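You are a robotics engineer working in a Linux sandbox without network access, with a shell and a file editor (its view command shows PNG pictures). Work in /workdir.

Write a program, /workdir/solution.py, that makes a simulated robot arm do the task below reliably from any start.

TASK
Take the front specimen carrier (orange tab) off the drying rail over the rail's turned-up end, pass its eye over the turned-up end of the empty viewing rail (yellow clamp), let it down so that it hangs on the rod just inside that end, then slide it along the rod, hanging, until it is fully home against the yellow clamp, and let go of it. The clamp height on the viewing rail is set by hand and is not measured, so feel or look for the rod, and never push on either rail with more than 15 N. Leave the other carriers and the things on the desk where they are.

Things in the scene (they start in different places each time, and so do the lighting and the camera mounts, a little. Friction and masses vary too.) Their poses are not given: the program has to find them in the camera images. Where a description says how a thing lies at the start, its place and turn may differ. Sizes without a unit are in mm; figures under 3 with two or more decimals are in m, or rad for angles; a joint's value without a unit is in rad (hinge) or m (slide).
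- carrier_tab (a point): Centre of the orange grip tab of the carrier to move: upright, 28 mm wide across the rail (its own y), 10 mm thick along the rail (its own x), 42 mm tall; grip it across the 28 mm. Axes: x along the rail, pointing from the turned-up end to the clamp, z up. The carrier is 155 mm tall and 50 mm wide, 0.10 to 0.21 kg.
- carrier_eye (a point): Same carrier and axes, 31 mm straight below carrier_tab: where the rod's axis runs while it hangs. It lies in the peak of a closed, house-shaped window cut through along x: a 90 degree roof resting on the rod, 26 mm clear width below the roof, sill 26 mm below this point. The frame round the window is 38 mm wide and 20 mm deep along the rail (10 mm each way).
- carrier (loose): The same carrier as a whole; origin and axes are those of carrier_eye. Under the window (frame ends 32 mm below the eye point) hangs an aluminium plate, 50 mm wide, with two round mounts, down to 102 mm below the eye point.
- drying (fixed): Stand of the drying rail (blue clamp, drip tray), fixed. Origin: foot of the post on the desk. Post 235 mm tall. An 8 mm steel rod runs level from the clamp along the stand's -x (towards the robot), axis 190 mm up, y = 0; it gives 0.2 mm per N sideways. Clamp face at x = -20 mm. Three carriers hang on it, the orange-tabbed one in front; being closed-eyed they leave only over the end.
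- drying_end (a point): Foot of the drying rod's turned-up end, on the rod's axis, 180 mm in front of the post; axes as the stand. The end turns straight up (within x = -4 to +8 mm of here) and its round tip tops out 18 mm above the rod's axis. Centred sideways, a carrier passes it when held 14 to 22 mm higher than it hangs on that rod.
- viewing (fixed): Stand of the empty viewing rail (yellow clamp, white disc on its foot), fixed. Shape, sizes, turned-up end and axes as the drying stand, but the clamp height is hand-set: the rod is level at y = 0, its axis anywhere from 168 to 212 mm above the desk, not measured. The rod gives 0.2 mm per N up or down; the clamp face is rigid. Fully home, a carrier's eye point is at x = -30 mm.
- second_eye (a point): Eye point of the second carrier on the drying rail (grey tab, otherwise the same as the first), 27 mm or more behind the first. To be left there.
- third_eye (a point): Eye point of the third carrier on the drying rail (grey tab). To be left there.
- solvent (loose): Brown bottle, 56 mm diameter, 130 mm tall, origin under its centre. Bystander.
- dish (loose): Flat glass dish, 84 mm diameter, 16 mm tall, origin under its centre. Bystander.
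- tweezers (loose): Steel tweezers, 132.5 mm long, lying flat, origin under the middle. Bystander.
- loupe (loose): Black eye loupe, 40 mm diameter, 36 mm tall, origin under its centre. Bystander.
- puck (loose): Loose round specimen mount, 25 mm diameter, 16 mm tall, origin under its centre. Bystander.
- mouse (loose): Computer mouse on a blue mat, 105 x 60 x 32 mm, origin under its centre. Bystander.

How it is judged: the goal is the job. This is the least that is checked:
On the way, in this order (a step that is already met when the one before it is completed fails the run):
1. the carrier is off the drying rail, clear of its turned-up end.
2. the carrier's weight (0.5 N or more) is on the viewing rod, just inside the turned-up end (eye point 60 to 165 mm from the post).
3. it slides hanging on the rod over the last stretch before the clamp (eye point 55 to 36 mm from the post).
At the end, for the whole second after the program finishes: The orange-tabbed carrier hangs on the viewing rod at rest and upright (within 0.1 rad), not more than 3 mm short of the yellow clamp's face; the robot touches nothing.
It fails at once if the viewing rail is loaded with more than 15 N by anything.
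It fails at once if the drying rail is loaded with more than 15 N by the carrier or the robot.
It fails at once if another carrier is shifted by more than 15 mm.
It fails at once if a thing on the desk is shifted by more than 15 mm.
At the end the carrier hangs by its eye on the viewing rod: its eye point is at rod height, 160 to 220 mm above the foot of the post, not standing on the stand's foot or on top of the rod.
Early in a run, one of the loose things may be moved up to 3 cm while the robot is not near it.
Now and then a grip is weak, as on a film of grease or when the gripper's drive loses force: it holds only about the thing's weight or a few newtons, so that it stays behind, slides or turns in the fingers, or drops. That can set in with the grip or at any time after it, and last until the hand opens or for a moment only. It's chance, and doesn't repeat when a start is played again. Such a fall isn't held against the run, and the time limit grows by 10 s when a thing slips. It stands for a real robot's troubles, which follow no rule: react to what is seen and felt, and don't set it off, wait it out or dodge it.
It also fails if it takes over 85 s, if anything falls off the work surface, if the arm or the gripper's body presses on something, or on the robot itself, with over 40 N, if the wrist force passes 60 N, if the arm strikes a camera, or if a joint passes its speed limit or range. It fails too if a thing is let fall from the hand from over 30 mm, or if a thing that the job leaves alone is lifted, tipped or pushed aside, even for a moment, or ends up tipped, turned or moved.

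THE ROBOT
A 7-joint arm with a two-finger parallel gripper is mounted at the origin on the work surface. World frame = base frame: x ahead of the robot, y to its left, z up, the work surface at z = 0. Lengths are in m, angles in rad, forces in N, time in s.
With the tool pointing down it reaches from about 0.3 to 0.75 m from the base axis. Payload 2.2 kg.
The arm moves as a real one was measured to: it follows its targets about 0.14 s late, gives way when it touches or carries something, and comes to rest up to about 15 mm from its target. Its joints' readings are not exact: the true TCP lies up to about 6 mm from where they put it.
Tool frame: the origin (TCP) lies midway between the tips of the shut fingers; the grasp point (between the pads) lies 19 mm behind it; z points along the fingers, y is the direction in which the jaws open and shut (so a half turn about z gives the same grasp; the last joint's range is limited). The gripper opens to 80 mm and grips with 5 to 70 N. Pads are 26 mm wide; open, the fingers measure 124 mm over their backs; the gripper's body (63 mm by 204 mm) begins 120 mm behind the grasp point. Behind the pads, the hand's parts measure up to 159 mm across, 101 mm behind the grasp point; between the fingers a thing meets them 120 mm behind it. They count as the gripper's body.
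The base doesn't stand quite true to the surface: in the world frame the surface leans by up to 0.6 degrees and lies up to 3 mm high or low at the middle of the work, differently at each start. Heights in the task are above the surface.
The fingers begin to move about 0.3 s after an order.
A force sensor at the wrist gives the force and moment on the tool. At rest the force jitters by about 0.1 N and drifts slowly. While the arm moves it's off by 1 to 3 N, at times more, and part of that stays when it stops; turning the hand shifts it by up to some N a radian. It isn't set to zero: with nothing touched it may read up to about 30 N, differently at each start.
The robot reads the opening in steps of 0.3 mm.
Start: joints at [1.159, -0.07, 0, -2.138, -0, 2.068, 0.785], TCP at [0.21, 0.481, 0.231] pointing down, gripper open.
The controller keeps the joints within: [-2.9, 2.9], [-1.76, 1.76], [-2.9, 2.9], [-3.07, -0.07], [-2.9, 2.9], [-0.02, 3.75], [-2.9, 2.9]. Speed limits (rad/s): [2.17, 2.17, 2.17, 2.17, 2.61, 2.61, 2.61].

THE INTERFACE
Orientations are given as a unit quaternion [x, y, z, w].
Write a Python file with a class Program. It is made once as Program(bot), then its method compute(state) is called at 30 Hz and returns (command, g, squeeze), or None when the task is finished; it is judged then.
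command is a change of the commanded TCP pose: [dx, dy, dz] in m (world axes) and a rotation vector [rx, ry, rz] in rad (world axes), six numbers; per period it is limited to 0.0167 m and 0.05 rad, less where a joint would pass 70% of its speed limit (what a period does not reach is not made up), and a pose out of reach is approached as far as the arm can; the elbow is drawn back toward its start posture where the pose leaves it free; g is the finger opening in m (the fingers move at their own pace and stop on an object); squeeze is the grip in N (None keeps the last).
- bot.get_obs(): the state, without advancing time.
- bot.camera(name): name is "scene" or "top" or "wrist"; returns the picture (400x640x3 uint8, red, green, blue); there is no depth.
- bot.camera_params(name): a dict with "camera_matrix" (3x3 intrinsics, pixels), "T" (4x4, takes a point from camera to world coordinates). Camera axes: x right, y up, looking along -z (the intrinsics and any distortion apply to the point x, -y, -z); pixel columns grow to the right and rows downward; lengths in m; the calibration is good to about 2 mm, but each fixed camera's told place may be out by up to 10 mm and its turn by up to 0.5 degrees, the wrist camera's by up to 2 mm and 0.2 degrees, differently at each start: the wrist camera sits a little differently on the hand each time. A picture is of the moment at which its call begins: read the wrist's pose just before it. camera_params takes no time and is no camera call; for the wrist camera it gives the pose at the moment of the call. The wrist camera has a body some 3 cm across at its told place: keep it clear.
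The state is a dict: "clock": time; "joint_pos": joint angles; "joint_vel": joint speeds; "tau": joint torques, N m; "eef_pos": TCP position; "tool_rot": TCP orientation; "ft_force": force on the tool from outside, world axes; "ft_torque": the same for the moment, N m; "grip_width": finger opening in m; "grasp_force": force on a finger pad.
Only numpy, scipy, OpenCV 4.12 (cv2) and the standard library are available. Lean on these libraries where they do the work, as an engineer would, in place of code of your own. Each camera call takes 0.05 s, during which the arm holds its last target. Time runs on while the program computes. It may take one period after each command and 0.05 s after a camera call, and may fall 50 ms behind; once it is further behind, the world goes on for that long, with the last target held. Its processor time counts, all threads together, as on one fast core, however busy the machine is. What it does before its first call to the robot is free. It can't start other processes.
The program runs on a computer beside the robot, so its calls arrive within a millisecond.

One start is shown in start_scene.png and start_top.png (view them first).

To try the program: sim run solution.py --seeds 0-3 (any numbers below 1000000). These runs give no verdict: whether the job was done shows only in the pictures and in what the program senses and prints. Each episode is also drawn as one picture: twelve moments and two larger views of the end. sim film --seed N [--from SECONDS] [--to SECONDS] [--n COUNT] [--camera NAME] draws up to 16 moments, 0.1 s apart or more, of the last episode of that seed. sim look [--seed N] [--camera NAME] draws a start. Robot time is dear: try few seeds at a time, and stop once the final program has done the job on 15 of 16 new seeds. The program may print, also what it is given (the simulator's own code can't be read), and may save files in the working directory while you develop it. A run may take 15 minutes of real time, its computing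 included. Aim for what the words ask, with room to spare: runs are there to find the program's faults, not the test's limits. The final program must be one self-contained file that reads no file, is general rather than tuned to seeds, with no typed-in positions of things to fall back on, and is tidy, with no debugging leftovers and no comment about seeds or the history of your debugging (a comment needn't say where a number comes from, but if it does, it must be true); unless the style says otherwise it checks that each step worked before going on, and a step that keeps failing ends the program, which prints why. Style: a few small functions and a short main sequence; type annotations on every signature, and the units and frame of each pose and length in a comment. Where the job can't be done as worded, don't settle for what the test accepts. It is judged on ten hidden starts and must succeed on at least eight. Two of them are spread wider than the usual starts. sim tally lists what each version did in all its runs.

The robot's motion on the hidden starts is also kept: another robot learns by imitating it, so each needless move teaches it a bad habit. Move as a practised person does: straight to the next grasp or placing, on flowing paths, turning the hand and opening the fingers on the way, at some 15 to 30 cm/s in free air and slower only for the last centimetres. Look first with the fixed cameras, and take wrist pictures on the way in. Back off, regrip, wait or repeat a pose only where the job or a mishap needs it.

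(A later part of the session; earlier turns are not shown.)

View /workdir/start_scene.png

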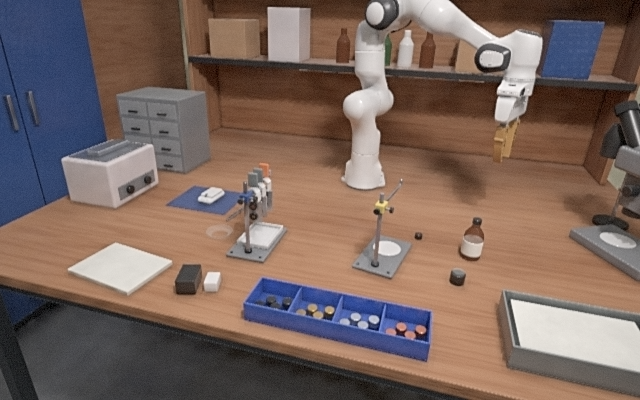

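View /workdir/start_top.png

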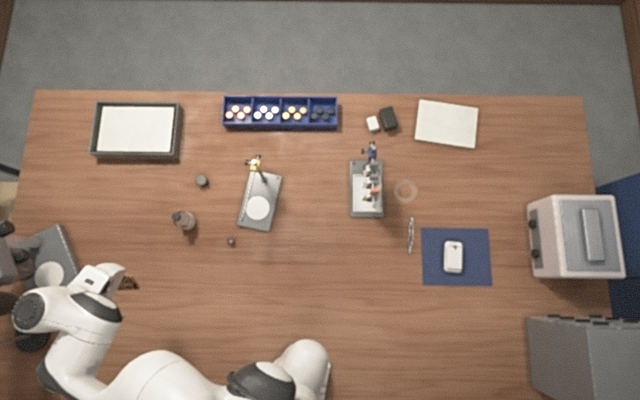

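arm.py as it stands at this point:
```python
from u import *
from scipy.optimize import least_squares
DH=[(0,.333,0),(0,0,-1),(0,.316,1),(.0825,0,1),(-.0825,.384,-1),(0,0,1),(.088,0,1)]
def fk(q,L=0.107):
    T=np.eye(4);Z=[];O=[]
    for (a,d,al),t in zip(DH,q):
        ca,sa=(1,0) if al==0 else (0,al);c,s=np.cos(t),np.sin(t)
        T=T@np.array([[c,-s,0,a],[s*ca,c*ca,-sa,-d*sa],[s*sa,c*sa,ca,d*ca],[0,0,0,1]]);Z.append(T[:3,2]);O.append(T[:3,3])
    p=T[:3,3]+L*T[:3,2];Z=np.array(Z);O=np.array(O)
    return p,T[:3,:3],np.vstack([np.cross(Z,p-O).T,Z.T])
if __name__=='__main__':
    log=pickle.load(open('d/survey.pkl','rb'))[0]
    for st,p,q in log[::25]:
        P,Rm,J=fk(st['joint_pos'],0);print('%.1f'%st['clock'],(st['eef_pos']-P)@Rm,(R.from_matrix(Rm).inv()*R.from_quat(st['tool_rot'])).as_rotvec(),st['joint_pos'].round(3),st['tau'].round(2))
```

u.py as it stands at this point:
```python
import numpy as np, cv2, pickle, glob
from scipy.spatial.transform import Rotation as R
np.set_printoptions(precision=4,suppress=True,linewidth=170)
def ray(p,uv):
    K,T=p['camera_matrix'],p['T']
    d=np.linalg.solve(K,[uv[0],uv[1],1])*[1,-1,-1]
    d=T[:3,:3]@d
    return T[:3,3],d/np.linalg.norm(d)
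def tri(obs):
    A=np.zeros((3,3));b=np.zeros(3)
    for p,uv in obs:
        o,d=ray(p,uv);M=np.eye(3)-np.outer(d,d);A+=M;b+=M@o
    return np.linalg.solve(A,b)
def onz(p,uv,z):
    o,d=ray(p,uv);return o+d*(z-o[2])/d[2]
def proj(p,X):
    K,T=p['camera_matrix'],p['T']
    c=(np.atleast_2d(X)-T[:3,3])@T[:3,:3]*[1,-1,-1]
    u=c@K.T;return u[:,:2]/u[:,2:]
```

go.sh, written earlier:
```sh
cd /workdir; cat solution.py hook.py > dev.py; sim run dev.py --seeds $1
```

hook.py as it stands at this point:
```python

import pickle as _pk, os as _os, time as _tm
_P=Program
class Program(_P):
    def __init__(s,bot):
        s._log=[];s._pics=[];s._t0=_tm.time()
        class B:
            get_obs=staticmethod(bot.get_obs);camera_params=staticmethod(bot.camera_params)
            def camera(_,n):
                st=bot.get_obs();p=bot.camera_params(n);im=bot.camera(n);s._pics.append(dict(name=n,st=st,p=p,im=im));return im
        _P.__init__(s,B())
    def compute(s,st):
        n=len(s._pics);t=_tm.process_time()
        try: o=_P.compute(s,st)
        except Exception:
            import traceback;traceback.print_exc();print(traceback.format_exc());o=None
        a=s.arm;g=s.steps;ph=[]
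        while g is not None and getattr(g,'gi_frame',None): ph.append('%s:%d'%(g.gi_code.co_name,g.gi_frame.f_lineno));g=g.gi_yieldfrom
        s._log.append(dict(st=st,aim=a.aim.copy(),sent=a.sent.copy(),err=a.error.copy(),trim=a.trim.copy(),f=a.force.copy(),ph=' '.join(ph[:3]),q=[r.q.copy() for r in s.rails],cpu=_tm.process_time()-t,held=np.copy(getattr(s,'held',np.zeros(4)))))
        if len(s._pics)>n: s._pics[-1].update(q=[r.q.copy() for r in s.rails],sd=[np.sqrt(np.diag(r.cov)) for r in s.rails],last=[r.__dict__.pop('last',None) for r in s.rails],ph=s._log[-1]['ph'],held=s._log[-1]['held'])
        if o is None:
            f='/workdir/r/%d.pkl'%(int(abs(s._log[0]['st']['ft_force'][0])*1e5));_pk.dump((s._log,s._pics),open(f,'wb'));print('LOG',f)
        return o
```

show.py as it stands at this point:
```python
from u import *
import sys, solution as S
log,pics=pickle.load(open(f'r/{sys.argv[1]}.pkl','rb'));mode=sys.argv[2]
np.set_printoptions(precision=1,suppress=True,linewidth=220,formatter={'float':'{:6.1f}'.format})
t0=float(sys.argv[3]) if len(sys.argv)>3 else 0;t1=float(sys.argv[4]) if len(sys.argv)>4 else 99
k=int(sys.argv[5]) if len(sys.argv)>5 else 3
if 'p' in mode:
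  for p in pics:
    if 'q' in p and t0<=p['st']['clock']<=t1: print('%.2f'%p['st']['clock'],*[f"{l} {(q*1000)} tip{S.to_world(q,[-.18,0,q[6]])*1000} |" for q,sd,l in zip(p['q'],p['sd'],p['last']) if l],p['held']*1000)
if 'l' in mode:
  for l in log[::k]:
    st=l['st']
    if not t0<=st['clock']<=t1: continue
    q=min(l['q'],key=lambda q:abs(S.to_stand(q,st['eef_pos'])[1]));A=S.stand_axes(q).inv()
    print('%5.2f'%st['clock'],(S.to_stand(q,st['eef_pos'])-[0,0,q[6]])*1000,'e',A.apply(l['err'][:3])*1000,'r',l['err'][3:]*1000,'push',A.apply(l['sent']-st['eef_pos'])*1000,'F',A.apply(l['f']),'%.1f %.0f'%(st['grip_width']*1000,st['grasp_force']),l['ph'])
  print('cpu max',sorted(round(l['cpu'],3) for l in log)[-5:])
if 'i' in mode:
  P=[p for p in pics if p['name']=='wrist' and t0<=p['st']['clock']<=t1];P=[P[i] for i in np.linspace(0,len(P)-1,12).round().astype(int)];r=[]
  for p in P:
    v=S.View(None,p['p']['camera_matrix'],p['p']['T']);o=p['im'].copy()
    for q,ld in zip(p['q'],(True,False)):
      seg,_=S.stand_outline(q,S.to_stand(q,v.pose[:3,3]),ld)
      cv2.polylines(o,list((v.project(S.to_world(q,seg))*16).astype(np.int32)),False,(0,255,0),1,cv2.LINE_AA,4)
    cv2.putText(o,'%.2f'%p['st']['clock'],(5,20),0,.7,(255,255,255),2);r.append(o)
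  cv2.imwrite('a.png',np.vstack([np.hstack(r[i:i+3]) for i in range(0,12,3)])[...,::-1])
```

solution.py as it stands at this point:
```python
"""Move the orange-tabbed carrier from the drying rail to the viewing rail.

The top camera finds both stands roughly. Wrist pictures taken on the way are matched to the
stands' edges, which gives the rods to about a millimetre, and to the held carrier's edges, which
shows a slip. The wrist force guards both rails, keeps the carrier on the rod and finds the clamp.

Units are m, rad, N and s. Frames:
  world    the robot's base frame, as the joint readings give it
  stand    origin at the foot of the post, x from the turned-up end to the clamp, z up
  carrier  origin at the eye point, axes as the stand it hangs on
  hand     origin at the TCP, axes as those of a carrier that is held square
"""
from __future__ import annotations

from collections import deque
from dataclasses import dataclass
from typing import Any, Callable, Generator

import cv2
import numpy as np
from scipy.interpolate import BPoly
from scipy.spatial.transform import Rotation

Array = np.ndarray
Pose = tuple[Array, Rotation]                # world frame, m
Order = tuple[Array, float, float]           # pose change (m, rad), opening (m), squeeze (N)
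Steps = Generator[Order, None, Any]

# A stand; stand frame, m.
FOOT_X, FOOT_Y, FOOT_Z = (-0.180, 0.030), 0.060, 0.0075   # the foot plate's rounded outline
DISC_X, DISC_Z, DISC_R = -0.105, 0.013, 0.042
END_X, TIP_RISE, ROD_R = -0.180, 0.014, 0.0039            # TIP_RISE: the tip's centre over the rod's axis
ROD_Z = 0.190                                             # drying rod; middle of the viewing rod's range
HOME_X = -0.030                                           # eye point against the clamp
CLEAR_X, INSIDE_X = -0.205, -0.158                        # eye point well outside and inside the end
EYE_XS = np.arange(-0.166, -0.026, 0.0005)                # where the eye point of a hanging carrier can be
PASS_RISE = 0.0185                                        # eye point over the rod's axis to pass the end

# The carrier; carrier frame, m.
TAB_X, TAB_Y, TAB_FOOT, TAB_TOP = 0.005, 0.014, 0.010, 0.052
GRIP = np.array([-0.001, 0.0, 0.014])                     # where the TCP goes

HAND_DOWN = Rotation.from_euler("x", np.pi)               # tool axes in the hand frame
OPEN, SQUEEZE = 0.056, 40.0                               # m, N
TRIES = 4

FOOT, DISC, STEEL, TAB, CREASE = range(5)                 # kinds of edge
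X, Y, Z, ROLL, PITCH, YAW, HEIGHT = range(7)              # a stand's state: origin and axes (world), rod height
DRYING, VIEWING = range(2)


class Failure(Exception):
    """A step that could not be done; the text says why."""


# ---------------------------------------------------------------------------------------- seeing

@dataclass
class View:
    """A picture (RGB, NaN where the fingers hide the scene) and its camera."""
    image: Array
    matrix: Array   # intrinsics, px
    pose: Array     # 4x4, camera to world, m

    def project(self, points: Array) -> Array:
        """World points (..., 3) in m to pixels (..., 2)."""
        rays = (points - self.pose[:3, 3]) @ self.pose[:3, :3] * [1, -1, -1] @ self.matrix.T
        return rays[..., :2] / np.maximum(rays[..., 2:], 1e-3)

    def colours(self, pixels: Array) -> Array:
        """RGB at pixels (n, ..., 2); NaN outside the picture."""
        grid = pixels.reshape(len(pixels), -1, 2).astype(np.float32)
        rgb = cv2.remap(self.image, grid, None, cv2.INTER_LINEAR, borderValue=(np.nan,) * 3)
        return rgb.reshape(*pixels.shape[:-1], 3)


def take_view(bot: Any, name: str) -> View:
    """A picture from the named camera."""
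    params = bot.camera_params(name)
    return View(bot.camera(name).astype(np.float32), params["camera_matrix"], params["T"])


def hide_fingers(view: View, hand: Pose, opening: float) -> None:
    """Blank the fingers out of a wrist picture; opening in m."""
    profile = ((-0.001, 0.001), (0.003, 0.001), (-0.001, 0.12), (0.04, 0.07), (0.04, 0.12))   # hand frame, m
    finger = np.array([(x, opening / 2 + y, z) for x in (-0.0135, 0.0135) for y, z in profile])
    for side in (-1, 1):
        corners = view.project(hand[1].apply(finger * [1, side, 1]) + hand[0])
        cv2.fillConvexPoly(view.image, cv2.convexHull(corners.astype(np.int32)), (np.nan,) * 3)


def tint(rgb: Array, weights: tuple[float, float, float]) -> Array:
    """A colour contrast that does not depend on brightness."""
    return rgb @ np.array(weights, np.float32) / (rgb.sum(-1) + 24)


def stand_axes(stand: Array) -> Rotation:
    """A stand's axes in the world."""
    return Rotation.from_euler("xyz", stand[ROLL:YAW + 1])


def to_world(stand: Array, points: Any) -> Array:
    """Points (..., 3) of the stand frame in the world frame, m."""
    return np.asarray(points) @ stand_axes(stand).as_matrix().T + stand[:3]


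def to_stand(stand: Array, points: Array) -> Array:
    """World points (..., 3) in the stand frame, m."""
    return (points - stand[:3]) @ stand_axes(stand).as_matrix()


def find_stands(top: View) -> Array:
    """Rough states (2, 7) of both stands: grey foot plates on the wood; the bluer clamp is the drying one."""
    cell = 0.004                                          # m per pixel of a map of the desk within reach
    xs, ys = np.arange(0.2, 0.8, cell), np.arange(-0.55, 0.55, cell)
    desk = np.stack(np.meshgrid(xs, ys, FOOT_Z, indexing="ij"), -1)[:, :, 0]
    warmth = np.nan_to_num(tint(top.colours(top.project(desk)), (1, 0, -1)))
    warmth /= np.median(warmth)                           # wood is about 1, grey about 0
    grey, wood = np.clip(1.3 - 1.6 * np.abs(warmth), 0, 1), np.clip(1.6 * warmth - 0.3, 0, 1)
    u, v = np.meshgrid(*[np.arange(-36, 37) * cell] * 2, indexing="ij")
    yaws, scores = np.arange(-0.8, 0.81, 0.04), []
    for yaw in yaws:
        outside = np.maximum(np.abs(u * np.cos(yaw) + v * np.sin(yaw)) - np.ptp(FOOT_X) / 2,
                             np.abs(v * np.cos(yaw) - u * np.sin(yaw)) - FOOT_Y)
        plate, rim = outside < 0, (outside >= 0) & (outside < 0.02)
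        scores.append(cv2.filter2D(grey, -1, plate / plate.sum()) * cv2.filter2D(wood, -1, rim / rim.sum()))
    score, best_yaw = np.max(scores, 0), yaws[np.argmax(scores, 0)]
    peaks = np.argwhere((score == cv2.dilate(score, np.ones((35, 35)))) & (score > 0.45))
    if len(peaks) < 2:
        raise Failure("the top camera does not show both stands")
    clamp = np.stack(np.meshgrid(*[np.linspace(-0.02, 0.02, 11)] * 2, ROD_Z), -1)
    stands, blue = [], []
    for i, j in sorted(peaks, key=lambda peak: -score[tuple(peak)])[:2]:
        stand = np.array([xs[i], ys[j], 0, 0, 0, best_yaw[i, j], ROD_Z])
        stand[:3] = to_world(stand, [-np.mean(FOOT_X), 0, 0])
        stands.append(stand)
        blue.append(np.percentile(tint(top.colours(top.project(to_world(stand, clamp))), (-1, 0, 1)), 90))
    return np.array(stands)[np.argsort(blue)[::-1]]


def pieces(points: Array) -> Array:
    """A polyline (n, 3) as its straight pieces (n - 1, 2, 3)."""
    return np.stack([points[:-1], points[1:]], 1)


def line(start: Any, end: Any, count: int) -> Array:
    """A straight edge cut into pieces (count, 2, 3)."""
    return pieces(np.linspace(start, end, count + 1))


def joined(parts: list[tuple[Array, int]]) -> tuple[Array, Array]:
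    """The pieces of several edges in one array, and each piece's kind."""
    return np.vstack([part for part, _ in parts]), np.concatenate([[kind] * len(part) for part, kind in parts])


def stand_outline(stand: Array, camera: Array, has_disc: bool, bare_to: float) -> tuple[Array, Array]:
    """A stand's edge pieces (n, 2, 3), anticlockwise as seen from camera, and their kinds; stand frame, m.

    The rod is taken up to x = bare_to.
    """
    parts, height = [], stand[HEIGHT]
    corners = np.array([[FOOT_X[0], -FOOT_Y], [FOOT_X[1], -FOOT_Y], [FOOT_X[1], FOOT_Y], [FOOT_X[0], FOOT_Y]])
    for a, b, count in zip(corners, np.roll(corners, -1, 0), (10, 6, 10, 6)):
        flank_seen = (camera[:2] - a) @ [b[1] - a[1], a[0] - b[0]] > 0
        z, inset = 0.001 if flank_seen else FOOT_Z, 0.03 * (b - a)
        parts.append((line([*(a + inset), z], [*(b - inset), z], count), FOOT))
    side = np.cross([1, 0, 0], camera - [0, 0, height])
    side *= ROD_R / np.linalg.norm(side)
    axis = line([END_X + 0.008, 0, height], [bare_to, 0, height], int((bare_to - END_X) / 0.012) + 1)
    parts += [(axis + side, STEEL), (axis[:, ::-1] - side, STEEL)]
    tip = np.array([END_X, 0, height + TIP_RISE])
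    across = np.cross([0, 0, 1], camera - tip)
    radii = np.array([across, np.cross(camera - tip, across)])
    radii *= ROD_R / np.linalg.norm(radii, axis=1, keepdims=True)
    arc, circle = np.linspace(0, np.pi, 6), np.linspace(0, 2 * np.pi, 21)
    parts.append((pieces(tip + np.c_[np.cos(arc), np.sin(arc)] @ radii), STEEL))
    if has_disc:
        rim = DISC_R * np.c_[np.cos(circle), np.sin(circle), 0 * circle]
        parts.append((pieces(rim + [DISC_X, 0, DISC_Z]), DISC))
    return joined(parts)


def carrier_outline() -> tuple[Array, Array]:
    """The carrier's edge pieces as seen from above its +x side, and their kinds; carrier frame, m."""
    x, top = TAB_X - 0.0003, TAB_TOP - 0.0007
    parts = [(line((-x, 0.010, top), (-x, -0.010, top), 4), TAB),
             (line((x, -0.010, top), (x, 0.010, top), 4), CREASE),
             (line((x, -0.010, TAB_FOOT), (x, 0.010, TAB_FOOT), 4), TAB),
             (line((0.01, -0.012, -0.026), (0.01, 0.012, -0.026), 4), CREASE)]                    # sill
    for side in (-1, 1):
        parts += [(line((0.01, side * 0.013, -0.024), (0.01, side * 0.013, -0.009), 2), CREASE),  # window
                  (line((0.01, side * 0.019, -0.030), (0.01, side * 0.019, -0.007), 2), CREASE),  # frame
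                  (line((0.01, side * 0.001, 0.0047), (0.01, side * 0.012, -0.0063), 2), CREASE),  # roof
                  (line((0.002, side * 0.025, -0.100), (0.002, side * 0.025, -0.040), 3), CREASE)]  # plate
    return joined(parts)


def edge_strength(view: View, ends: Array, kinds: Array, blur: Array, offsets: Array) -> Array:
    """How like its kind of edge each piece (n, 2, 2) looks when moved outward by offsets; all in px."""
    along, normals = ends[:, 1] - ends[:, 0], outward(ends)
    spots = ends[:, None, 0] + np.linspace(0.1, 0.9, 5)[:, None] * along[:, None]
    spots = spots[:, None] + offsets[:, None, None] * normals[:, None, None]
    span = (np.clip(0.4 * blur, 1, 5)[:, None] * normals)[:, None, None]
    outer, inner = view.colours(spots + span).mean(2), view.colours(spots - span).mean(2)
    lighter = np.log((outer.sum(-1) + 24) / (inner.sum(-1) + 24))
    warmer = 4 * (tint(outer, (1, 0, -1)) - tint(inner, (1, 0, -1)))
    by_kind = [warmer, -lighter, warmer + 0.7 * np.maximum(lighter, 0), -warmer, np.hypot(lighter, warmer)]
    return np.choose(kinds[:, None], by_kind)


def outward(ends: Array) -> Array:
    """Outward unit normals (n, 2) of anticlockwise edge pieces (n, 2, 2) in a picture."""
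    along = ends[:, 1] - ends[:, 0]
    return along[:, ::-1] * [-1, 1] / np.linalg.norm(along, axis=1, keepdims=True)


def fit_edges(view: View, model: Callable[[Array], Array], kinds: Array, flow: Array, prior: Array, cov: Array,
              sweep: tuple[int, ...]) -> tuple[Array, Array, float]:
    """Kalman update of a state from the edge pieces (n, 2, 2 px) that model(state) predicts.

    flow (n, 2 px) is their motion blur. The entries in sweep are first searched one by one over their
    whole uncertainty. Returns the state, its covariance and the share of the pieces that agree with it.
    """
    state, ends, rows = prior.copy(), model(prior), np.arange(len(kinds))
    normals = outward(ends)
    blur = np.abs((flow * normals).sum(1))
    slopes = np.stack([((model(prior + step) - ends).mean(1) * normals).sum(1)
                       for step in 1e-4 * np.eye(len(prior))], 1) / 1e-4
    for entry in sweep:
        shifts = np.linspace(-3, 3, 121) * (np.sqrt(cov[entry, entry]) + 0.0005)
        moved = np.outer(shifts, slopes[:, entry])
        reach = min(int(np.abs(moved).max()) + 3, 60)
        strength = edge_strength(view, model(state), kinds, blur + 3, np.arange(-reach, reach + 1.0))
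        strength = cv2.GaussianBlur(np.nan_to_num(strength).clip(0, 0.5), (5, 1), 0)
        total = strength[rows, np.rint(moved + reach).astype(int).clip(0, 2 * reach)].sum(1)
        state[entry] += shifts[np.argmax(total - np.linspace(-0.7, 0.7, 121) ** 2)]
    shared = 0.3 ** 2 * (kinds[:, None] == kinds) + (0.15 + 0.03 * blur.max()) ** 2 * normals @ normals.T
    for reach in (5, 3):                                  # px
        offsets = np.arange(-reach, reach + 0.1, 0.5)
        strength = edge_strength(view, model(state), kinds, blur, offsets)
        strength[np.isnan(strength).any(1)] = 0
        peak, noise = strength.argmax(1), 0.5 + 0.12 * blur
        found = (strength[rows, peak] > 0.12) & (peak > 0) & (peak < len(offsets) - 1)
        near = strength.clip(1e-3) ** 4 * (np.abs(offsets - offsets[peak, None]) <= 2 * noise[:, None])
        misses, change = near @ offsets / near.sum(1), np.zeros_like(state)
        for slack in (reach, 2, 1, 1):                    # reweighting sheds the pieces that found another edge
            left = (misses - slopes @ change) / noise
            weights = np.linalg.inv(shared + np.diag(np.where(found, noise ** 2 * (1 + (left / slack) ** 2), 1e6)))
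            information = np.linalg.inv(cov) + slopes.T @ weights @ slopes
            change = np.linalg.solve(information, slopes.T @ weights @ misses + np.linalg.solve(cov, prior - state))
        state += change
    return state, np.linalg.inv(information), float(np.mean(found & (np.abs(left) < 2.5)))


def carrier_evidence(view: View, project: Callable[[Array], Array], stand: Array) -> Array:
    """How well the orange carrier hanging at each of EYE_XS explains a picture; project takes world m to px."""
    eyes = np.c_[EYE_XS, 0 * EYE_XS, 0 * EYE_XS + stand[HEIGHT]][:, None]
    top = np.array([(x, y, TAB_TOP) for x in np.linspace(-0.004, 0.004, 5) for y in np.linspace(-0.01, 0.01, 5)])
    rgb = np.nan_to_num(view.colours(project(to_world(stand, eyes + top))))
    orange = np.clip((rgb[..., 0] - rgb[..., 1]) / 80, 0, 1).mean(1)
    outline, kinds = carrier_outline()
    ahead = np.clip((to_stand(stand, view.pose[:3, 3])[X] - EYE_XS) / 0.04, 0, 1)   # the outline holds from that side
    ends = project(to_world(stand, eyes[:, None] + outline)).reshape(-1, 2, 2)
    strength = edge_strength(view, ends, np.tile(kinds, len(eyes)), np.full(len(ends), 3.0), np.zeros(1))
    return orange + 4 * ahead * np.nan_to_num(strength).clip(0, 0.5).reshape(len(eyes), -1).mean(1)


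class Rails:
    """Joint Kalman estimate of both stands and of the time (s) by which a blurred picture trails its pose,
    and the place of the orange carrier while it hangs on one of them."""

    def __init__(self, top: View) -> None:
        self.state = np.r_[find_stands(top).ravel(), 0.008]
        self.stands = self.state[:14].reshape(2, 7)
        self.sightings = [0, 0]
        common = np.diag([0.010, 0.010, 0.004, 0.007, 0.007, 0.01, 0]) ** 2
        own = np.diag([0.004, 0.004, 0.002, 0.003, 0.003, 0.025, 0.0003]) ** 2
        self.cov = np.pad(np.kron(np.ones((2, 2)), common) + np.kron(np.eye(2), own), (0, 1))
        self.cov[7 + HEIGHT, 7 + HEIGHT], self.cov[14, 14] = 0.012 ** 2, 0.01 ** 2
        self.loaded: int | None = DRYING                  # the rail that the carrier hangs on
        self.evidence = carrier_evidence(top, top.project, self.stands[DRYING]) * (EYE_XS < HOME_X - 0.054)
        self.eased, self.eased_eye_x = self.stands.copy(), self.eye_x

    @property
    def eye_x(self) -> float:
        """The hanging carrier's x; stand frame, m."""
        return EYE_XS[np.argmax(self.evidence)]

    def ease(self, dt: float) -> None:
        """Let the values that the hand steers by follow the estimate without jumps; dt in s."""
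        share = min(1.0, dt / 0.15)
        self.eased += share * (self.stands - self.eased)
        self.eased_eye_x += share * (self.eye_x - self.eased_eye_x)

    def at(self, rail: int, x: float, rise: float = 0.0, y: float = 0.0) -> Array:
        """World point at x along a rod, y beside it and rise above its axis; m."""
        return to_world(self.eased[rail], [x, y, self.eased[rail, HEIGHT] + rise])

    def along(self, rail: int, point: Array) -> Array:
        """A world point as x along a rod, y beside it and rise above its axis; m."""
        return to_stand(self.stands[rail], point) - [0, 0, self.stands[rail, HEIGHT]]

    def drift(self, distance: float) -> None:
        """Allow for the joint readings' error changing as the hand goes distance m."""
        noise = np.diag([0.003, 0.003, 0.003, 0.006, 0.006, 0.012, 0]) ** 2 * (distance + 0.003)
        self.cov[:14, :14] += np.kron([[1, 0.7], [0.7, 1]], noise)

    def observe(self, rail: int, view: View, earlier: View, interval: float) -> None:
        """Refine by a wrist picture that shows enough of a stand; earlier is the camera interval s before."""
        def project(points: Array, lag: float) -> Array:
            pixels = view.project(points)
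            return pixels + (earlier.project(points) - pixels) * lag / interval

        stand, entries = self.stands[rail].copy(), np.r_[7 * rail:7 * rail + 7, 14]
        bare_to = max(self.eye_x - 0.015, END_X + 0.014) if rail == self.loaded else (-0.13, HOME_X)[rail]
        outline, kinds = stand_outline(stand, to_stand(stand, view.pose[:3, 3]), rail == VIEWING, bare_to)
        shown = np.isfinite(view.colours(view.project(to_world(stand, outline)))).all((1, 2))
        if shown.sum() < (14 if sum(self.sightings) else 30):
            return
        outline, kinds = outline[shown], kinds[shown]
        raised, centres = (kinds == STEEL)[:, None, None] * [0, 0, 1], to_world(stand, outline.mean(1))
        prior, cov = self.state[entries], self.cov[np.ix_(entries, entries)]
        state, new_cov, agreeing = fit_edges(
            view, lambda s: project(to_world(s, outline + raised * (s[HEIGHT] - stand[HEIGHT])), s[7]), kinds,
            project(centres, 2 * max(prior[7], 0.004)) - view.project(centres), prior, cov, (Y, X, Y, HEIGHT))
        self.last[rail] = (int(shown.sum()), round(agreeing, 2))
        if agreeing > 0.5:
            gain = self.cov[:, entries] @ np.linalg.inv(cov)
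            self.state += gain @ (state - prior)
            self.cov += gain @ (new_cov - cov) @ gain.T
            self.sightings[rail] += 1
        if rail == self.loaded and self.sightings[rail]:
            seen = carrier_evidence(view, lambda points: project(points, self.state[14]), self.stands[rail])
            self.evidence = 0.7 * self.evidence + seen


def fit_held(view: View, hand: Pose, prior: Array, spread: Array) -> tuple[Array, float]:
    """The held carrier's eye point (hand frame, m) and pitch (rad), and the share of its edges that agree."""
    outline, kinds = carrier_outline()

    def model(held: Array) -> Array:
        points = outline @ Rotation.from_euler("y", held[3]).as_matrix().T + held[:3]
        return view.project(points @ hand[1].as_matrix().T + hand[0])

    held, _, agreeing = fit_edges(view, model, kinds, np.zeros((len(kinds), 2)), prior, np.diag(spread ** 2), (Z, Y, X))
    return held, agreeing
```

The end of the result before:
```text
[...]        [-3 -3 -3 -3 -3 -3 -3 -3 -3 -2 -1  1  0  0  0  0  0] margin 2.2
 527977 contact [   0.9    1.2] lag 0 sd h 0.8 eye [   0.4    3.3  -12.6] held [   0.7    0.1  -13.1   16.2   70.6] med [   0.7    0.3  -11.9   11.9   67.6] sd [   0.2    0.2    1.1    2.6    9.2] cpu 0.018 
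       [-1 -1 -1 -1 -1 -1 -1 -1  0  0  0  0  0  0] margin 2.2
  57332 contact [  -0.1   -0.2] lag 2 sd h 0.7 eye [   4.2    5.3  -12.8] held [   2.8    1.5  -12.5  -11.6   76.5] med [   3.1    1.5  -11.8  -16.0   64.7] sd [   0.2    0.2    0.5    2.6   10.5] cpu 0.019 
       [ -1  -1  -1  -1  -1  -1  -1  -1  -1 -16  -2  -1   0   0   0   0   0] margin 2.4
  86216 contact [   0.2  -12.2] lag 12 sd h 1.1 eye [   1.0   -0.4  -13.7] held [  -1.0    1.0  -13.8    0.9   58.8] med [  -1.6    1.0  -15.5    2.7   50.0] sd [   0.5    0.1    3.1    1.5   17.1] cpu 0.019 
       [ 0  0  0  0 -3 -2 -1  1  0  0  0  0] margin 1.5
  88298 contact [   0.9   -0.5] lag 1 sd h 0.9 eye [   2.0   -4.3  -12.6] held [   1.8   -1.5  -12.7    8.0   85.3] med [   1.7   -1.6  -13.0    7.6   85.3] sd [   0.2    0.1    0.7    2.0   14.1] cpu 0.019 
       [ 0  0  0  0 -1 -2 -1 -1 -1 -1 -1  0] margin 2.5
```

```bash
cd /workdir; python3 - <<'E'
s=open('solution.py').read()
def cut(a,b,new=''):
    global s
    i=s.index(a);j=s.index(b,i);s=s[:i]+new+s[j:]
cut("    top = np.array([(x, y, TAB_TOP)","    outline, kinds = carrier_outline()\n    ahead",'''    ys = np.array([-0.032, -0.026, -0.01, -0.005, 0, 0.005, 0.01, 0.026, 0.032])    # on the tab's top and beside it
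    spots = np.array([(x, y, TAB_TOP) for x in np.linspace(-0.004, 0.004, 5) for y in ys])
    rgb = np.nan_to_num(view.colours(project(to_world(stand, eyes + spots))))
    orange = np.clip((rgb[..., 0] - rgb[..., 1]) / 80, 0, 1) @ np.where(np.abs(spots[:, 1]) < TAB_Y, 1 / 25, -0.4 / 20)
''')
s=s.replace("self.evidence = carrier_evidence(top,","self.evidence = 3 * carrier_evidence(top,")
s=s.replace("if rail == self.loaded and self.sightings[rail]:","if rail == self.loaded and self.sightings[rail] and shown.sum() >= 30:")
s+='''

# ---------------------------------------------------------------------------------------- moving

def capped(change: Array, length: float, angle: float) -> Array:
    """A pose change (m, rad) with its shift held to length and its turn to angle."""
    sizes = np.linalg.norm(change.reshape(2, 3), axis=1) + 1e-12
    return change * np.repeat(np.minimum(1, [length, angle] / sizes), 3)


def offset(pose: Pose, base: Pose) -> Array:
    """The shift (m) and rotation vector (rad) that take base to pose; world axes."""
    return np.r_[pose[0] - base[0], (pose[1] * base[1].inv()).as_rotvec()]


def moved_by(pose: Pose, change: Array) -> Pose:
    """The pose after a shift (m) and a rotation vector (rad); world axes."""
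    return pose[0] + change[:3], Rotation.from_rotvec(change[3:]) * pose[1]


class Arm:
    """Steers the hand along paths, trimming away the arm's friction and sag. Poses: hand in world, m."""

    def __init__(self, state: dict) -> None:
        self.state, self.dt = state, 1 / 30
        self.sent = self.pose                             # the commanded pose
        self.trim, self.error = np.zeros(6), np.zeros(6)  # m and rad
        self.opening = OPEN
        self.forces = deque([state["ft_force"]], maxlen=4)
        self.zero = state["ft_force"]
        self.aim_here()

    @property
    def pose(self) -> Pose:
        return self.state["eef_pos"], Rotation.from_quat(self.state["tool_rot"]) * HAND_DOWN.inv()

    @property
    def force(self) -> Array:
        """Smoothed force from outside, less the zero; world axes, N."""
        return np.mean(self.forces, 0) - self.zero

    def read(self, state: dict) -> None:
        self.dt = float(np.clip(state["clock"] - self.state["clock"], 1 / 30, 0.12))
        self.state = state
        self.forces.append(state["ft_force"])

    def aim_here(self) -> None:
        """Give up the present aim for the pose that the hand is in."""
        self.aim = self.last_aim = self.pose
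        self.speed, self.lags, self.error = 0.0, np.zeros((2, 6)), np.zeros(6)
        self.soft = np.zeros((3, 3))                      # projects on the directions steered by force
        self.wanted = np.zeros(3)                         # the force to feel in those; world axes, N

    def order(self) -> Order:
        """One period's order: PID on how far the hand is from where the aim should have brought it."""
        move, self.last_aim = offset(self.aim, self.last_aim), self.aim
        fade = self.dt / 0.065                            # the arm trails its aim like two such lags
        self.lags = np.exp(-fade) * np.array([[1, 0], [fade, 1]]) @ self.lags + move
        error = offset(self.aim, self.pose) - self.lags[1]
        error = capped(np.r_[error[:3] - self.soft @ error[:3], error[3:]], 0.005, 0.03)
        rate, self.error = (error - self.error) / self.dt, error
        self.trim += self.dt * np.repeat([6.0, 1.3], 3) * error / (1 + (self.speed / 0.12) ** 2)
        self.trim[:3] += self.dt * 0.004 * self.soft @ (self.force - self.wanted)
        self.trim = capped(self.trim, 0.018, 0.04)
        push = self.trim + np.repeat([1.0, 0.2], 3) * error + np.repeat([0.07, 0], 3) * rate + 0.025 * move / self.dt
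        step = capped(offset(moved_by(self.aim, push), self.sent), 0.0165, 0.049)
        self.sent = moved_by(self.sent, step)
        return step, self.opening, SQUEEZE

    def travel(self, points: Callable[[], list[Array]], axes: Callable[[], Rotation], speed: float,
               end_speed: float = 0.0, stop: Callable[[], bool] = lambda: False) -> Steps:
        """Follow the Bezier curve from the aim through points() (world, m; they may shift on the way) while
        turning to axes(); speeds in m/s. Returns whether stop() cut it short."""
        (start, start_axes), done = self.aim, 0.0
        while done < 1:
            if stop():
                return True
            curve = BPoly(np.array([start, *points()])[:, None], [0, 1])(np.linspace(0, 1, 80))
            run = np.r_[0, np.linalg.norm(np.diff(curve, axis=0), axis=1).cumsum()] + 1e-9
            braking = np.sqrt(end_speed ** 2 + 2 * 0.25 * run[-1] * (1 - done))
            self.speed = max(min(speed, braking, self.speed + 0.5 * self.dt), 0.01)
            done = min(1.0, done + self.speed * self.dt / run[-1])
            turn = done * done * (3 - 2 * done) * (axes() * start_axes.inv()).as_rotvec()
            self.aim = (np.array([np.interp(done * run[-1], run, axis) for axis in curve.T]),
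                        Rotation.from_rotvec(turn) * start_axes)
            yield self.order()
        return False

    def hold(self, until: Callable[[], bool], limit: float) -> Steps:
        """Stay at the aim until the condition is met, for at most limit s. Returns whether it was."""
        end = self.state["clock"] + limit
        while not until() and self.state["clock"] < end:
            self.speed = 0.0
            yield self.order()
        return until()


# ---------------------------------------------------------------------------------------- the job

class Program:
    def __init__(self, bot: Any) -> None:
        self.bot, self.rails = bot, Rails(take_view(bot, "top"))
        self.arm = Arm(bot.get_obs())
        self.rail = DRYING                                # the rail that the hand works at
        self.watched = [DRYING, VIEWING]                  # the stands to measure in wrist pictures
        self.held: Array | None = None                    # the gripped carrier: eye point (hand frame, m), pitch
        self.gripped: Array | None = None                 # the same as first seen after the grip
        self.slipped = False
        self.next_look, self.looked_from = 0.0, self.arm.pose[0]
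        self.camera, self.camera_time = bot.camera_params("wrist")["T"], self.arm.state["clock"] - 1 / 30
        self.steps = self.main()

    def compute(self, state: dict) -> Order | None:
        if state["clock"] >= self.next_look:
            self.look(state)
            state = self.bot.get_obs()
        self.camera, self.camera_time = self.bot.camera_params("wrist")["T"], state["clock"]
        self.arm.read(state)
        self.rails.ease(self.arm.dt)
        self.slipped |= self.held is not None and state["grasp_force"] < 0.5 * SQUEEZE
        try:
            return next(self.steps, None)
        except Failure as failure:
            print("Stopped:", failure)
            return None

    def main(self) -> Steps:
        yield from self.fly_in()
        for _ in range(TRIES):
            gripped = yield from self.grip()
            if gripped and self.rail == DRYING and (yield from self.take_off()):
                yield from self.carry_over()
                yield from self.thread()
                yield from self.let_down(INSIDE_X + 0.012)
            if gripped and self.rail == VIEWING and (yield from self.slide_home()):
                yield from self.let_go()
                if (yield from self.withdraw()):
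                    return
            else:
                print("The grip failed or the carrier was held back; gripping again.")
                yield from self.let_go()
                yield from self.find_carrier()
        raise Failure(f"the carrier is not home after {TRIES} grips")

    # -- what is seen and felt

    def look(self, state: dict) -> None:
        """Take a wrist picture; measure the held carrier and the watched stands in it."""
        self.next_look = state["clock"] + 0.24
        hand = state["eef_pos"], Rotation.from_quat(state["tool_rot"]) * HAND_DOWN.inv()
        view = take_view(self.bot, "wrist")
        if self.held is not None and self.gripped is None:
            self.held = self.gripped = fit_held(view, hand, self.held, np.array([0.002, 0.0015, 0.0007, 0.01]))[0]
        elif self.held is not None:                       # in a weak grip it sinks, so only its height is free
            held, agreeing = fit_held(view, hand, self.held, np.array([1e-5, 1e-5, 0.005, 1e-4]))
            if abs(held[Z] - self.held[Z]) > 0.002 and agreeing > 0.4:
                self.held, self.slipped = held, True
        hide_fingers(view, hand, state["grip_width"])
        self.rails.drift(float(np.linalg.norm(hand[0] - self.looked_from)))
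        self.looked_from = hand[0]
        earlier = View(view.image, view.matrix, self.camera)
        for rail in self.watched:
            self.rails.observe(rail, view, earlier, max(state["clock"] - self.camera_time, 1 / 30))

    def axes(self) -> Rotation:
        """Axes of the stand that the hand works at."""
        return stand_axes(self.rails.eased[self.rail])

    def load(self) -> Array:
        """The rail's force on the carrier; stand axes, N."""
        return self.axes().inv().apply(self.arm.force)

    def eye(self) -> Array:
        """The held carrier's eye point along, beside and above the rod; m."""
        position, axes = self.arm.pose
        return self.rails.along(self.rail, position + axes.apply(self.held[:3]))

    def eye_at(self, x: float, rise: float, y: float = 0.0, rail: int | None = None) -> Array:
        """The TCP's place (world, m) for the held eye point at x along a rod, rise above and y beside it."""
        rail = self.rail if rail is None else rail
        return self.rails.at(rail, x - self.held[X], rise - self.held[Z], y - self.held[Y])

    def tab(self, rise: float = 0.0) -> Array:
        """The TCP's place (world, m) rise above the grip on the hanging carrier."""
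        return self.rails.at(self.rail, self.rails.eased_eye_x + GRIP[X], GRIP[Z] + rise)

    def empty(self) -> bool:
        """Whether the fingers have shut further than the tab allows."""
        return self.arm.state["grip_width"] < 2 * TAB_Y - 0.008

    def blocked(self) -> bool:
        """Whether a carrier that should pass freely is touching the rail."""
        return abs(self.load()[X]) > 4.0 or np.linalg.norm(self.load()) > 6.0

    # -- the steps

    def fly_in(self) -> Steps:
        """From the start, over everything on the desk, to just above the tab."""
        start = self.arm.aim[0]
        yield from self.arm.travel(lambda: [0.7 * start + 0.3 * self.tab(0.3), self.tab(0.17), self.tab(0.055)],
                                   self.axes, 0.28, 0.09)
        if not (yield from self.arm.hold(lambda: self.rails.sightings[DRYING] >= 2, 2.0)):
            raise Failure("the wrist camera does not find the drying rail")

    def grip(self) -> Steps:
        """Go astride the tab and close on it. Returns whether it is gripped."""
        arm, rails = self.arm, self.rails
        arm.zero = np.mean(arm.forces, 0)
        if (yield from arm.travel(lambda: [self.tab()], self.axes, 0.09, stop=lambda: self.load()[Z] > 5.0)):
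            arm.aim_here()
            yield from arm.travel(lambda: [self.tab(0.055)], self.axes, 0.09)
            return False
        arm.opening = 0.0
        yield from arm.hold(lambda: arm.state["grip_width"] < 0.044, 1.5)
        self.watched, rails.loaded = [VIEWING] if self.rail == DRYING else [], None
        arm.zero = np.mean(arm.forces, 0) - [0, 0, WEIGHT]
        firm = yield from arm.hold(lambda: arm.state["grasp_force"] > 0.9 * SQUEEZE, 1.0)
        if not firm or self.empty() or arm.state["grip_width"] > 2 * TAB_Y + 0.004:
            return False
        eye = [rails.eye_x, 0, 0] - rails.along(self.rail, arm.pose[0])
        self.held, self.gripped, self.slipped, self.next_look = np.r_[eye[X], 0, eye[Z], 0], None, False, 0.0
        return True

    def take_off(self) -> Steps:
        """Lift the carrier and draw it over the drying rod's end. Returns False if it was hung back instead."""
        def mishap() -> bool:
            return (self.slipped or self.blocked()) and self.eye()[X] > END_X - 0.01

        arm, x = self.arm, self.eye()[X]
        lift = lambda: [self.eye_at(x, PASS_RISE)] * 2 + [self.eye_at(x - 0.012, PASS_RISE)]
        if not ((yield from arm.travel(lift, self.axes, 0.05, 0.05, mishap)) or
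                (yield from arm.travel(lambda: [self.eye_at(CLEAR_X, PASS_RISE)], self.axes, 0.08, 0.08, mishap))):
            return True
        arm.aim_here()
        yield from self.let_down(max(self.eye()[X], INSIDE_X))
        return False

    def carry_over(self) -> Steps:
        """Swing across in front of both ends, coming from the side so that the rod's height shows."""
        side = 0.07 * np.sign(self.rails.along(DRYING, self.rails.at(VIEWING, END_X))[Y])
        self.rail = VIEWING
        points = lambda: [self.eye_at(x, PASS_RISE, y, rail) for rail, x, y in (
            (DRYING, -0.24, 0), (DRYING, -0.24, side), (VIEWING, -0.235, -1.5 * side), (VIEWING, -0.245, 0),
            (VIEWING, -0.235, 0), (VIEWING, CLEAR_X - 0.005, 0))]
        if (yield from self.arm.travel(points, self.axes, 0.2, 0.045, self.empty)):
            raise Failure("the carrier fell from the hand between the rails")
        if not (yield from self.arm.hold(lambda: self.rails.height_spread() < 0.003, 2.0)):
            raise Failure("the wrist camera does not find the viewing rod")

    def thread(self) -> Steps:
        """Pass the eye over the viewing rod's end; if it touches, back off and try higher or lower."""
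        arm = self.arm
        for rise in PASS_RISE + np.array([0, 0.004, -0.004, 0.008, -0.008]):
            yield from arm.travel(lambda: [self.eye_at(CLEAR_X + 0.003, rise)], self.axes, 0.05, 0.05)
            arm.zero = np.mean(arm.forces, 0)
            if not (yield from arm.travel(lambda: [self.eye_at(INSIDE_X, rise)], self.axes, 0.05, 0.05, self.blocked)):
                self.watched = []
                return
            print("The carrier touched the viewing rod's end; trying again.")
            arm.aim_here()
            arm.trim[:2] = 0
            yield from arm.travel(lambda: [self.eye_at(CLEAR_X - 0.005, self.eye()[Z])], self.axes, 0.05)
        raise Failure("the eye does not pass over the viewing rod's end")

    def let_down(self, x: float) -> Steps:
        """Lower the eye on to the rod at x (stand frame, m) until the rod is felt."""
        arm, rise = self.arm, self.eye()[Z]
        landed = lambda: self.load()[Z] > 2.2 or self.empty()
        near = lambda: [self.eye_at(x, rise), self.eye_at(x, 0.002)]
        if not ((yield from arm.travel(near, self.axes, 0.05, 0.02, landed)) or
                (yield from arm.travel(lambda: [self.eye_at(x, -0.008)], self.axes, 0.02, 0.02, landed)) or
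                (yield from arm.hold(landed, 0.4)) or self.slipped):
            raise Failure("the rod is not felt under the carrier's eye")

    def slide_home(self) -> Steps:
        """Slide the carrier, resting on the rod, until the clamp stops it. Returns whether it got there."""
        def mishap() -> bool:
            return self.slipped or np.abs(self.eye()[1:]).max() > 0.008 or np.linalg.norm(self.load()) > 9.0

        arm, (along, _, up) = self.arm, self.axes().as_matrix().T
        arm.soft, arm.wanted = np.eye(3) - np.outer(along, along), RESTING * up
        origin = arm.aim[0] - along * (self.rails.along(VIEWING, arm.aim[0])[X] + self.held[X])
        slow_from = max(HOME_X - 0.005, self.eye()[X])
        if (yield from arm.travel(lambda: [origin + along * slow_from], self.axes, 0.10, 0.02, mishap)):
            return False
        drag = np.clip(self.load()[X], -2.5, -1.0)
        stopped = lambda: self.load()[X] < drag - 2.5 and self.eye()[X] > HOME_X - 0.004
        yield from arm.travel(lambda: [origin + along * (HOME_X + 0.015)], self.axes, 0.02, 0.02,
                              lambda: stopped() or mishap())
        return stopped()

    def let_go(self) -> Steps:
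        """Stop pushing and open the fingers where they are."""
        arm = self.arm
        arm.aim_here()
        arm.trim[:2], arm.trim[3:], arm.opening, self.held = 0, 0, OPEN, None
        if not (yield from arm.hold(lambda: arm.state["grip_width"] > 0.042, 2.5)):
            raise Failure("the fingers do not open")
        self.rails.loaded, self.rails.evidence, self.watched = self.rail, 0 * EYE_XS, [self.rail, VIEWING][self.rail:]

    def find_carrier(self) -> Steps:
        """Look until the carrier is seen hanging on the rail."""
        if not (yield from self.arm.hold(self.rails.carrier_seen, 3.0)):
            raise Failure("the carrier no longer hangs on the rail")
        self.rails.eased_eye_x = self.rails.eye_x

    def withdraw(self) -> Steps:
        """Rise clear of the tab. Returns whether the carrier is seen hanging at the clamp."""
        start, up = self.arm.aim[0], self.axes().apply([0, 0, 1])
        yield from self.arm.travel(lambda: [start + 0.065 * up], self.axes, 0.15)
        yield from self.find_carrier()
        yield from self.arm.hold(lambda: np.abs(self.arm.state["joint_vel"]).max() < 0.03, 0.5)
        print('final', self.rails.eye_x, self.rails.evidence.max())
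        return self.rails.eye_x > HOME_X - 0.003
'''
s=s.replace("TRIES = 4","WEIGHT, RESTING = 1.5, 3.3                                # a usual carrier; load kept on the rod in sliding; N\nTRIES = 5")
s=s.replace('''    def ease(self''','''    def carrier_seen(self) -> bool:
        """Whether one place along the rod clearly stands out as the carrier's."""
        return self.evidence.max() - self.evidence[np.abs(EYE_XS - self.eye_x) > 0.004].max() > 0.8

    def height_spread(self) -> float:
        """Standard deviation of the viewing rod's height, m."""
        return float(np.sqrt(self.cov[7 + HEIGHT, 7 + HEIGHT]))

    def ease(self''')
s=s.replace("        self.last[rail] = (int(shown.sum()), round(agreeing, 2))\n","")
s=s.replace("[self.rail, VIEWING][self.rail:]","[self.rail]")
open('solution.py','w').write(s)
E
cat > hook.py <<'E'

import pickle as _pk, os as _os, time as _tm
_P=Program
class Program(_P):
    def __init__(s,bot):
        s._log=[];s._pics=[];s._f0=bot.get_obs()['ft_force'][0]
        class B:
            get_obs=staticmethod(bot.get_obs);camera_params=staticmethod(bot.camera_params)
            def camera(_,n):
                st=bot.get_obs();p=bot.camera_params(n);im=bot.camera(n);s._pics.append(dict(name=n,st=st,p=p,im=im));return im
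        _P.__init__(s,B())
    def compute(s,st):
        n=len(s._pics);t=_tm.process_time()
        try: o=_P.compute(s,st)
        except Exception:
            import traceback;print(traceback.format_exc());o=None
        a=s.arm;g=s.steps;ph=[];r=s.rails
        while g is not None and getattr(g,'gi_frame',None): ph.append(g.gi_code.co_name);g=g.gi_yieldfrom
        held=np.zeros(4) if s.held is None else s.held.copy()
        s._log.append(dict(st=st,now=a.state,aim=a.aim[0].copy(),sent=a.sent[0].copy(),err=a.error.copy(),trim=a.trim.copy(),f=a.force.copy(),ph=' '.join(ph[1:3]),q=r.stands.copy(),rail=s.rail,cpu=_tm.process_time()-t,held=held,slip=s.slipped,eye=None if s.held is None else s.eye()))
        if len(s._pics)>n: s._pics[-1].update(q=r.stands.copy(),sd=r.height_spread(),last=list(r.sightings),ph=s._log[-1]['ph'],held=held,ex=r.eye_x,ev=r.evidence.copy(),lag=r.state[14])
        if o is not None and 'inject' in globals(): o=inject(s,o)
        if o is None:
            f='/workdir/r/%d.pkl'%(int(abs(s._f0)*1e5));_pk.dump((s._log,s._pics),open(f,'wb'))
            L=s._log;F=lambda x:np.round(np.array(x)*1000,1)
            def rng(ph,lo,hi):
                E=np.array([np.r_[l['eye'],np.linalg.norm(l['f'])/1000,l['f'][2]/1000] for l in L if l['ph'].startswith(ph) and l['eye'] is not None and lo<l['eye'][0]<hi])
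                return '-' if not len(E) else 'y %.1f..%.1f z %.1f..%.1f F %.1f fz>%.1f'%(*F([E[:,1].min(),E[:,1].max(),E[:,2].min(),E[:,2].max(),E[:,3].max(),E[:,4].min()]),)
            H=[l for l in L if l['eye'] is not None]
            print('LOG',f[11:-4],'lag %.0f'%(r.state[14]*1000),'held',F(H[-1]['held']) if H else '','home',F(H[-1]['eye']) if H else '','slip',next((round(l['st']['clock'],1) for l in L if l['slip']),None),'eye_x %.1f'%(r.eye_x*1000))
            print('exit',rng('take',-.194,-.166),'| thread',rng('thread',-.194,-.166),'| slide',rng('slide',-.13,-.034))
        return o
E
cat > show.py <<'E'
from u import *
import sys, solution as S
log,pics=pickle.load(open(f'r/{sys.argv[1]}.pkl','rb'));mode=sys.argv[2]
np.set_printoptions(precision=1,suppress=True,linewidth=220,formatter={'float':'{:6.1f}'.format})
t0=float(sys.argv[3]) if len(sys.argv)>3 else 0;t1=float(sys.argv[4]) if len(sys.argv)>4 else 99
k=int(sys.argv[5]) if len(sys.argv)>5 else 3
if 'p' in mode:
  for p in pics:
    if 'q' in p and t0<=p['st']['clock']<=t1: print('%.2f'%p['st']['clock'],p['last'],*[f"tip{S.to_world(q,[-.18,0,q[6]])*1000} |" for q in p['q']],'sd %.1f lag %.0f ex %.1f ev %.1f'%(p['sd']*1e3,p['lag']*1e3,p['ex']*1e3,p['ev'].max()),p['held']*1000,p['ph'])
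if 'l' in mode:
  for l in log[::k]:
    st=l['now']
    if not t0<=st['clock']<=t1: continue
    q=l['q'][l['rail']];A=S.stand_axes(q).inv()
    print('%5.2f'%st['clock'],(S.to_stand(q,st['eef_pos'])-[0,0,q[6]]+l['held'][:3])*1000,'e',A.apply(l['err'][:3])*1000,'push',A.apply(l['sent']-st['eef_pos'])*1000,'F',A.apply(l['f']),'%.1f %.0f'%(st['grip_width']*1000,st['grasp_force']),l['ph'],'SLIP'*int(l['slip']))
  print('cpu max',sorted(round(l['cpu'],3) for l in log)[-5:])
if 'i' in mode:
  P=[p for p in pics if p['name']=='wrist' and t0<=p['st']['clock']<=t1];P=[P[i] for i in np.linspace(0,len(P)-1,12).round().astype(int)];r=[]
  for p in P:
    v=S.View(None,p['p']['camera_matrix'],p['p']['T']);o=p['im'].copy()
    for q,ld in zip(p['q'],(False,True)):
      seg,_=S.stand_outline(q,S.to_stand(q,v.pose[:3,3]),ld,-.03 if ld else -.15)
      cv2.polylines(o,list((v.project(S.to_world(q,seg))*16).astype(np.int32)),False,(0,255,0),1,cv2.LINE_AA,4)
    cv2.putText(o,'%.2f'%p['st']['clock'],(5,20),0,.7,(255,255,255),2);r.append(o)
  cv2.imwrite('a.png',np.vstack([np.hstack(r[i:i+3]) for i in range(0,12,3)])[...,::-1])
E
mv r r_old; mkdir r; sh go.sh 1,6,11,15 | grep -v drawn
```

```text
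seed 1: ran (15.27 s, 0.19 s of it while the program computed)
  peaks (forces smoothed over 0.04 s; joint_speed as a share of its limit): {'wrist_N': 5.56, 'joint_speed': 0.29}
  printed:
    final -0.029999999999999888 4.12126586916618
    LOG 57332 lag 3 held [  1.    0.6 -13.   -5.9] home [-29.4  -0.3  -0.1] slip None eye_x -30.0
    exit y -1.2..0.4 z 18.0..19.4 F 0.4 fz>-0.1 | thread y 0.0..0.6 z 18.2..19.3 F 0.8 fz>-0.1 | slide y -0.3..-0.2 z -2.2..-0.4 F 6.1 fz>2.3
seed 6: ran (13.22 s, 0.21 s of it while the program computed)
  peaks (forces smoothed over 0.04 s; joint_speed as a share of its limit): {'wrist_N': 6.31, 'joint_speed': 0.3}
  printed:
    final -0.029999999999999888 3.7610893039572235
    LOG 213818 lag 1 held [  0.9  -0.5 -14.4  -2.3] home [-30.4   1.4  -1.3] slip None eye_x -30.0
    exit y 0.6..1.3 z 17.2..19.2 F 1.2 fz>-1.2 | thread y -0.8..-0.3 z 18.1..18.4 F 0.8 fz>0.1 | slide y 0.9..1.3 z -2.9..-1.6 F 5.1 fz>2.7
seed 11: ran (14.4 s, 0.15 s of it while the program computed)
  peaks (forces smoothed over 0.04 s; joint_speed as a share of its limit): {'wrist_N': 6.14, 'joint_speed': 0.29}
  printed:
    final -0.03049999999999989 4.71984830957353
    LOG 339370 lag 10 held [  0.9  -1.  -14.6 -10.1] home [-29.7   0.1  -0. ] slip None eye_x -30.5
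    exit y 0.2..0.9 z 17.3..19.1 F 0.8 fz>-0.0 | thread y -0.5..0.9 z 17.8..19.1 F 0.6 fz>-0.5 | slide y 0.1..0.2 z -2.2..-0.4 F 5.5 fz>2.1
seed 15: ran (14.31 s, 0.19 s of it while the program computed)
  peaks (forces smoothed over 0.04 s; joint_speed as a share of its limit): {'wrist_N': 5.71, 'joint_speed': 0.34}
  printed:
    final -0.03049999999999989 3.614185503067076
    LOG 86216 lag 13 held [  0.6   0.4 -14.3  12.9] home [-30.2   0.6  -1.1] slip None eye_x -30.5
    exit y 0.3..1.0 z 18.6..19.0 F 0.8 fz>0.1 | thread y -0.7..-0.3 z 17.5..19.3 F 0.7 fz>-0.3 | slide y 0.1..0.5 z -3.2..-1.5 F 5.0 fz>2.0
4 run
```

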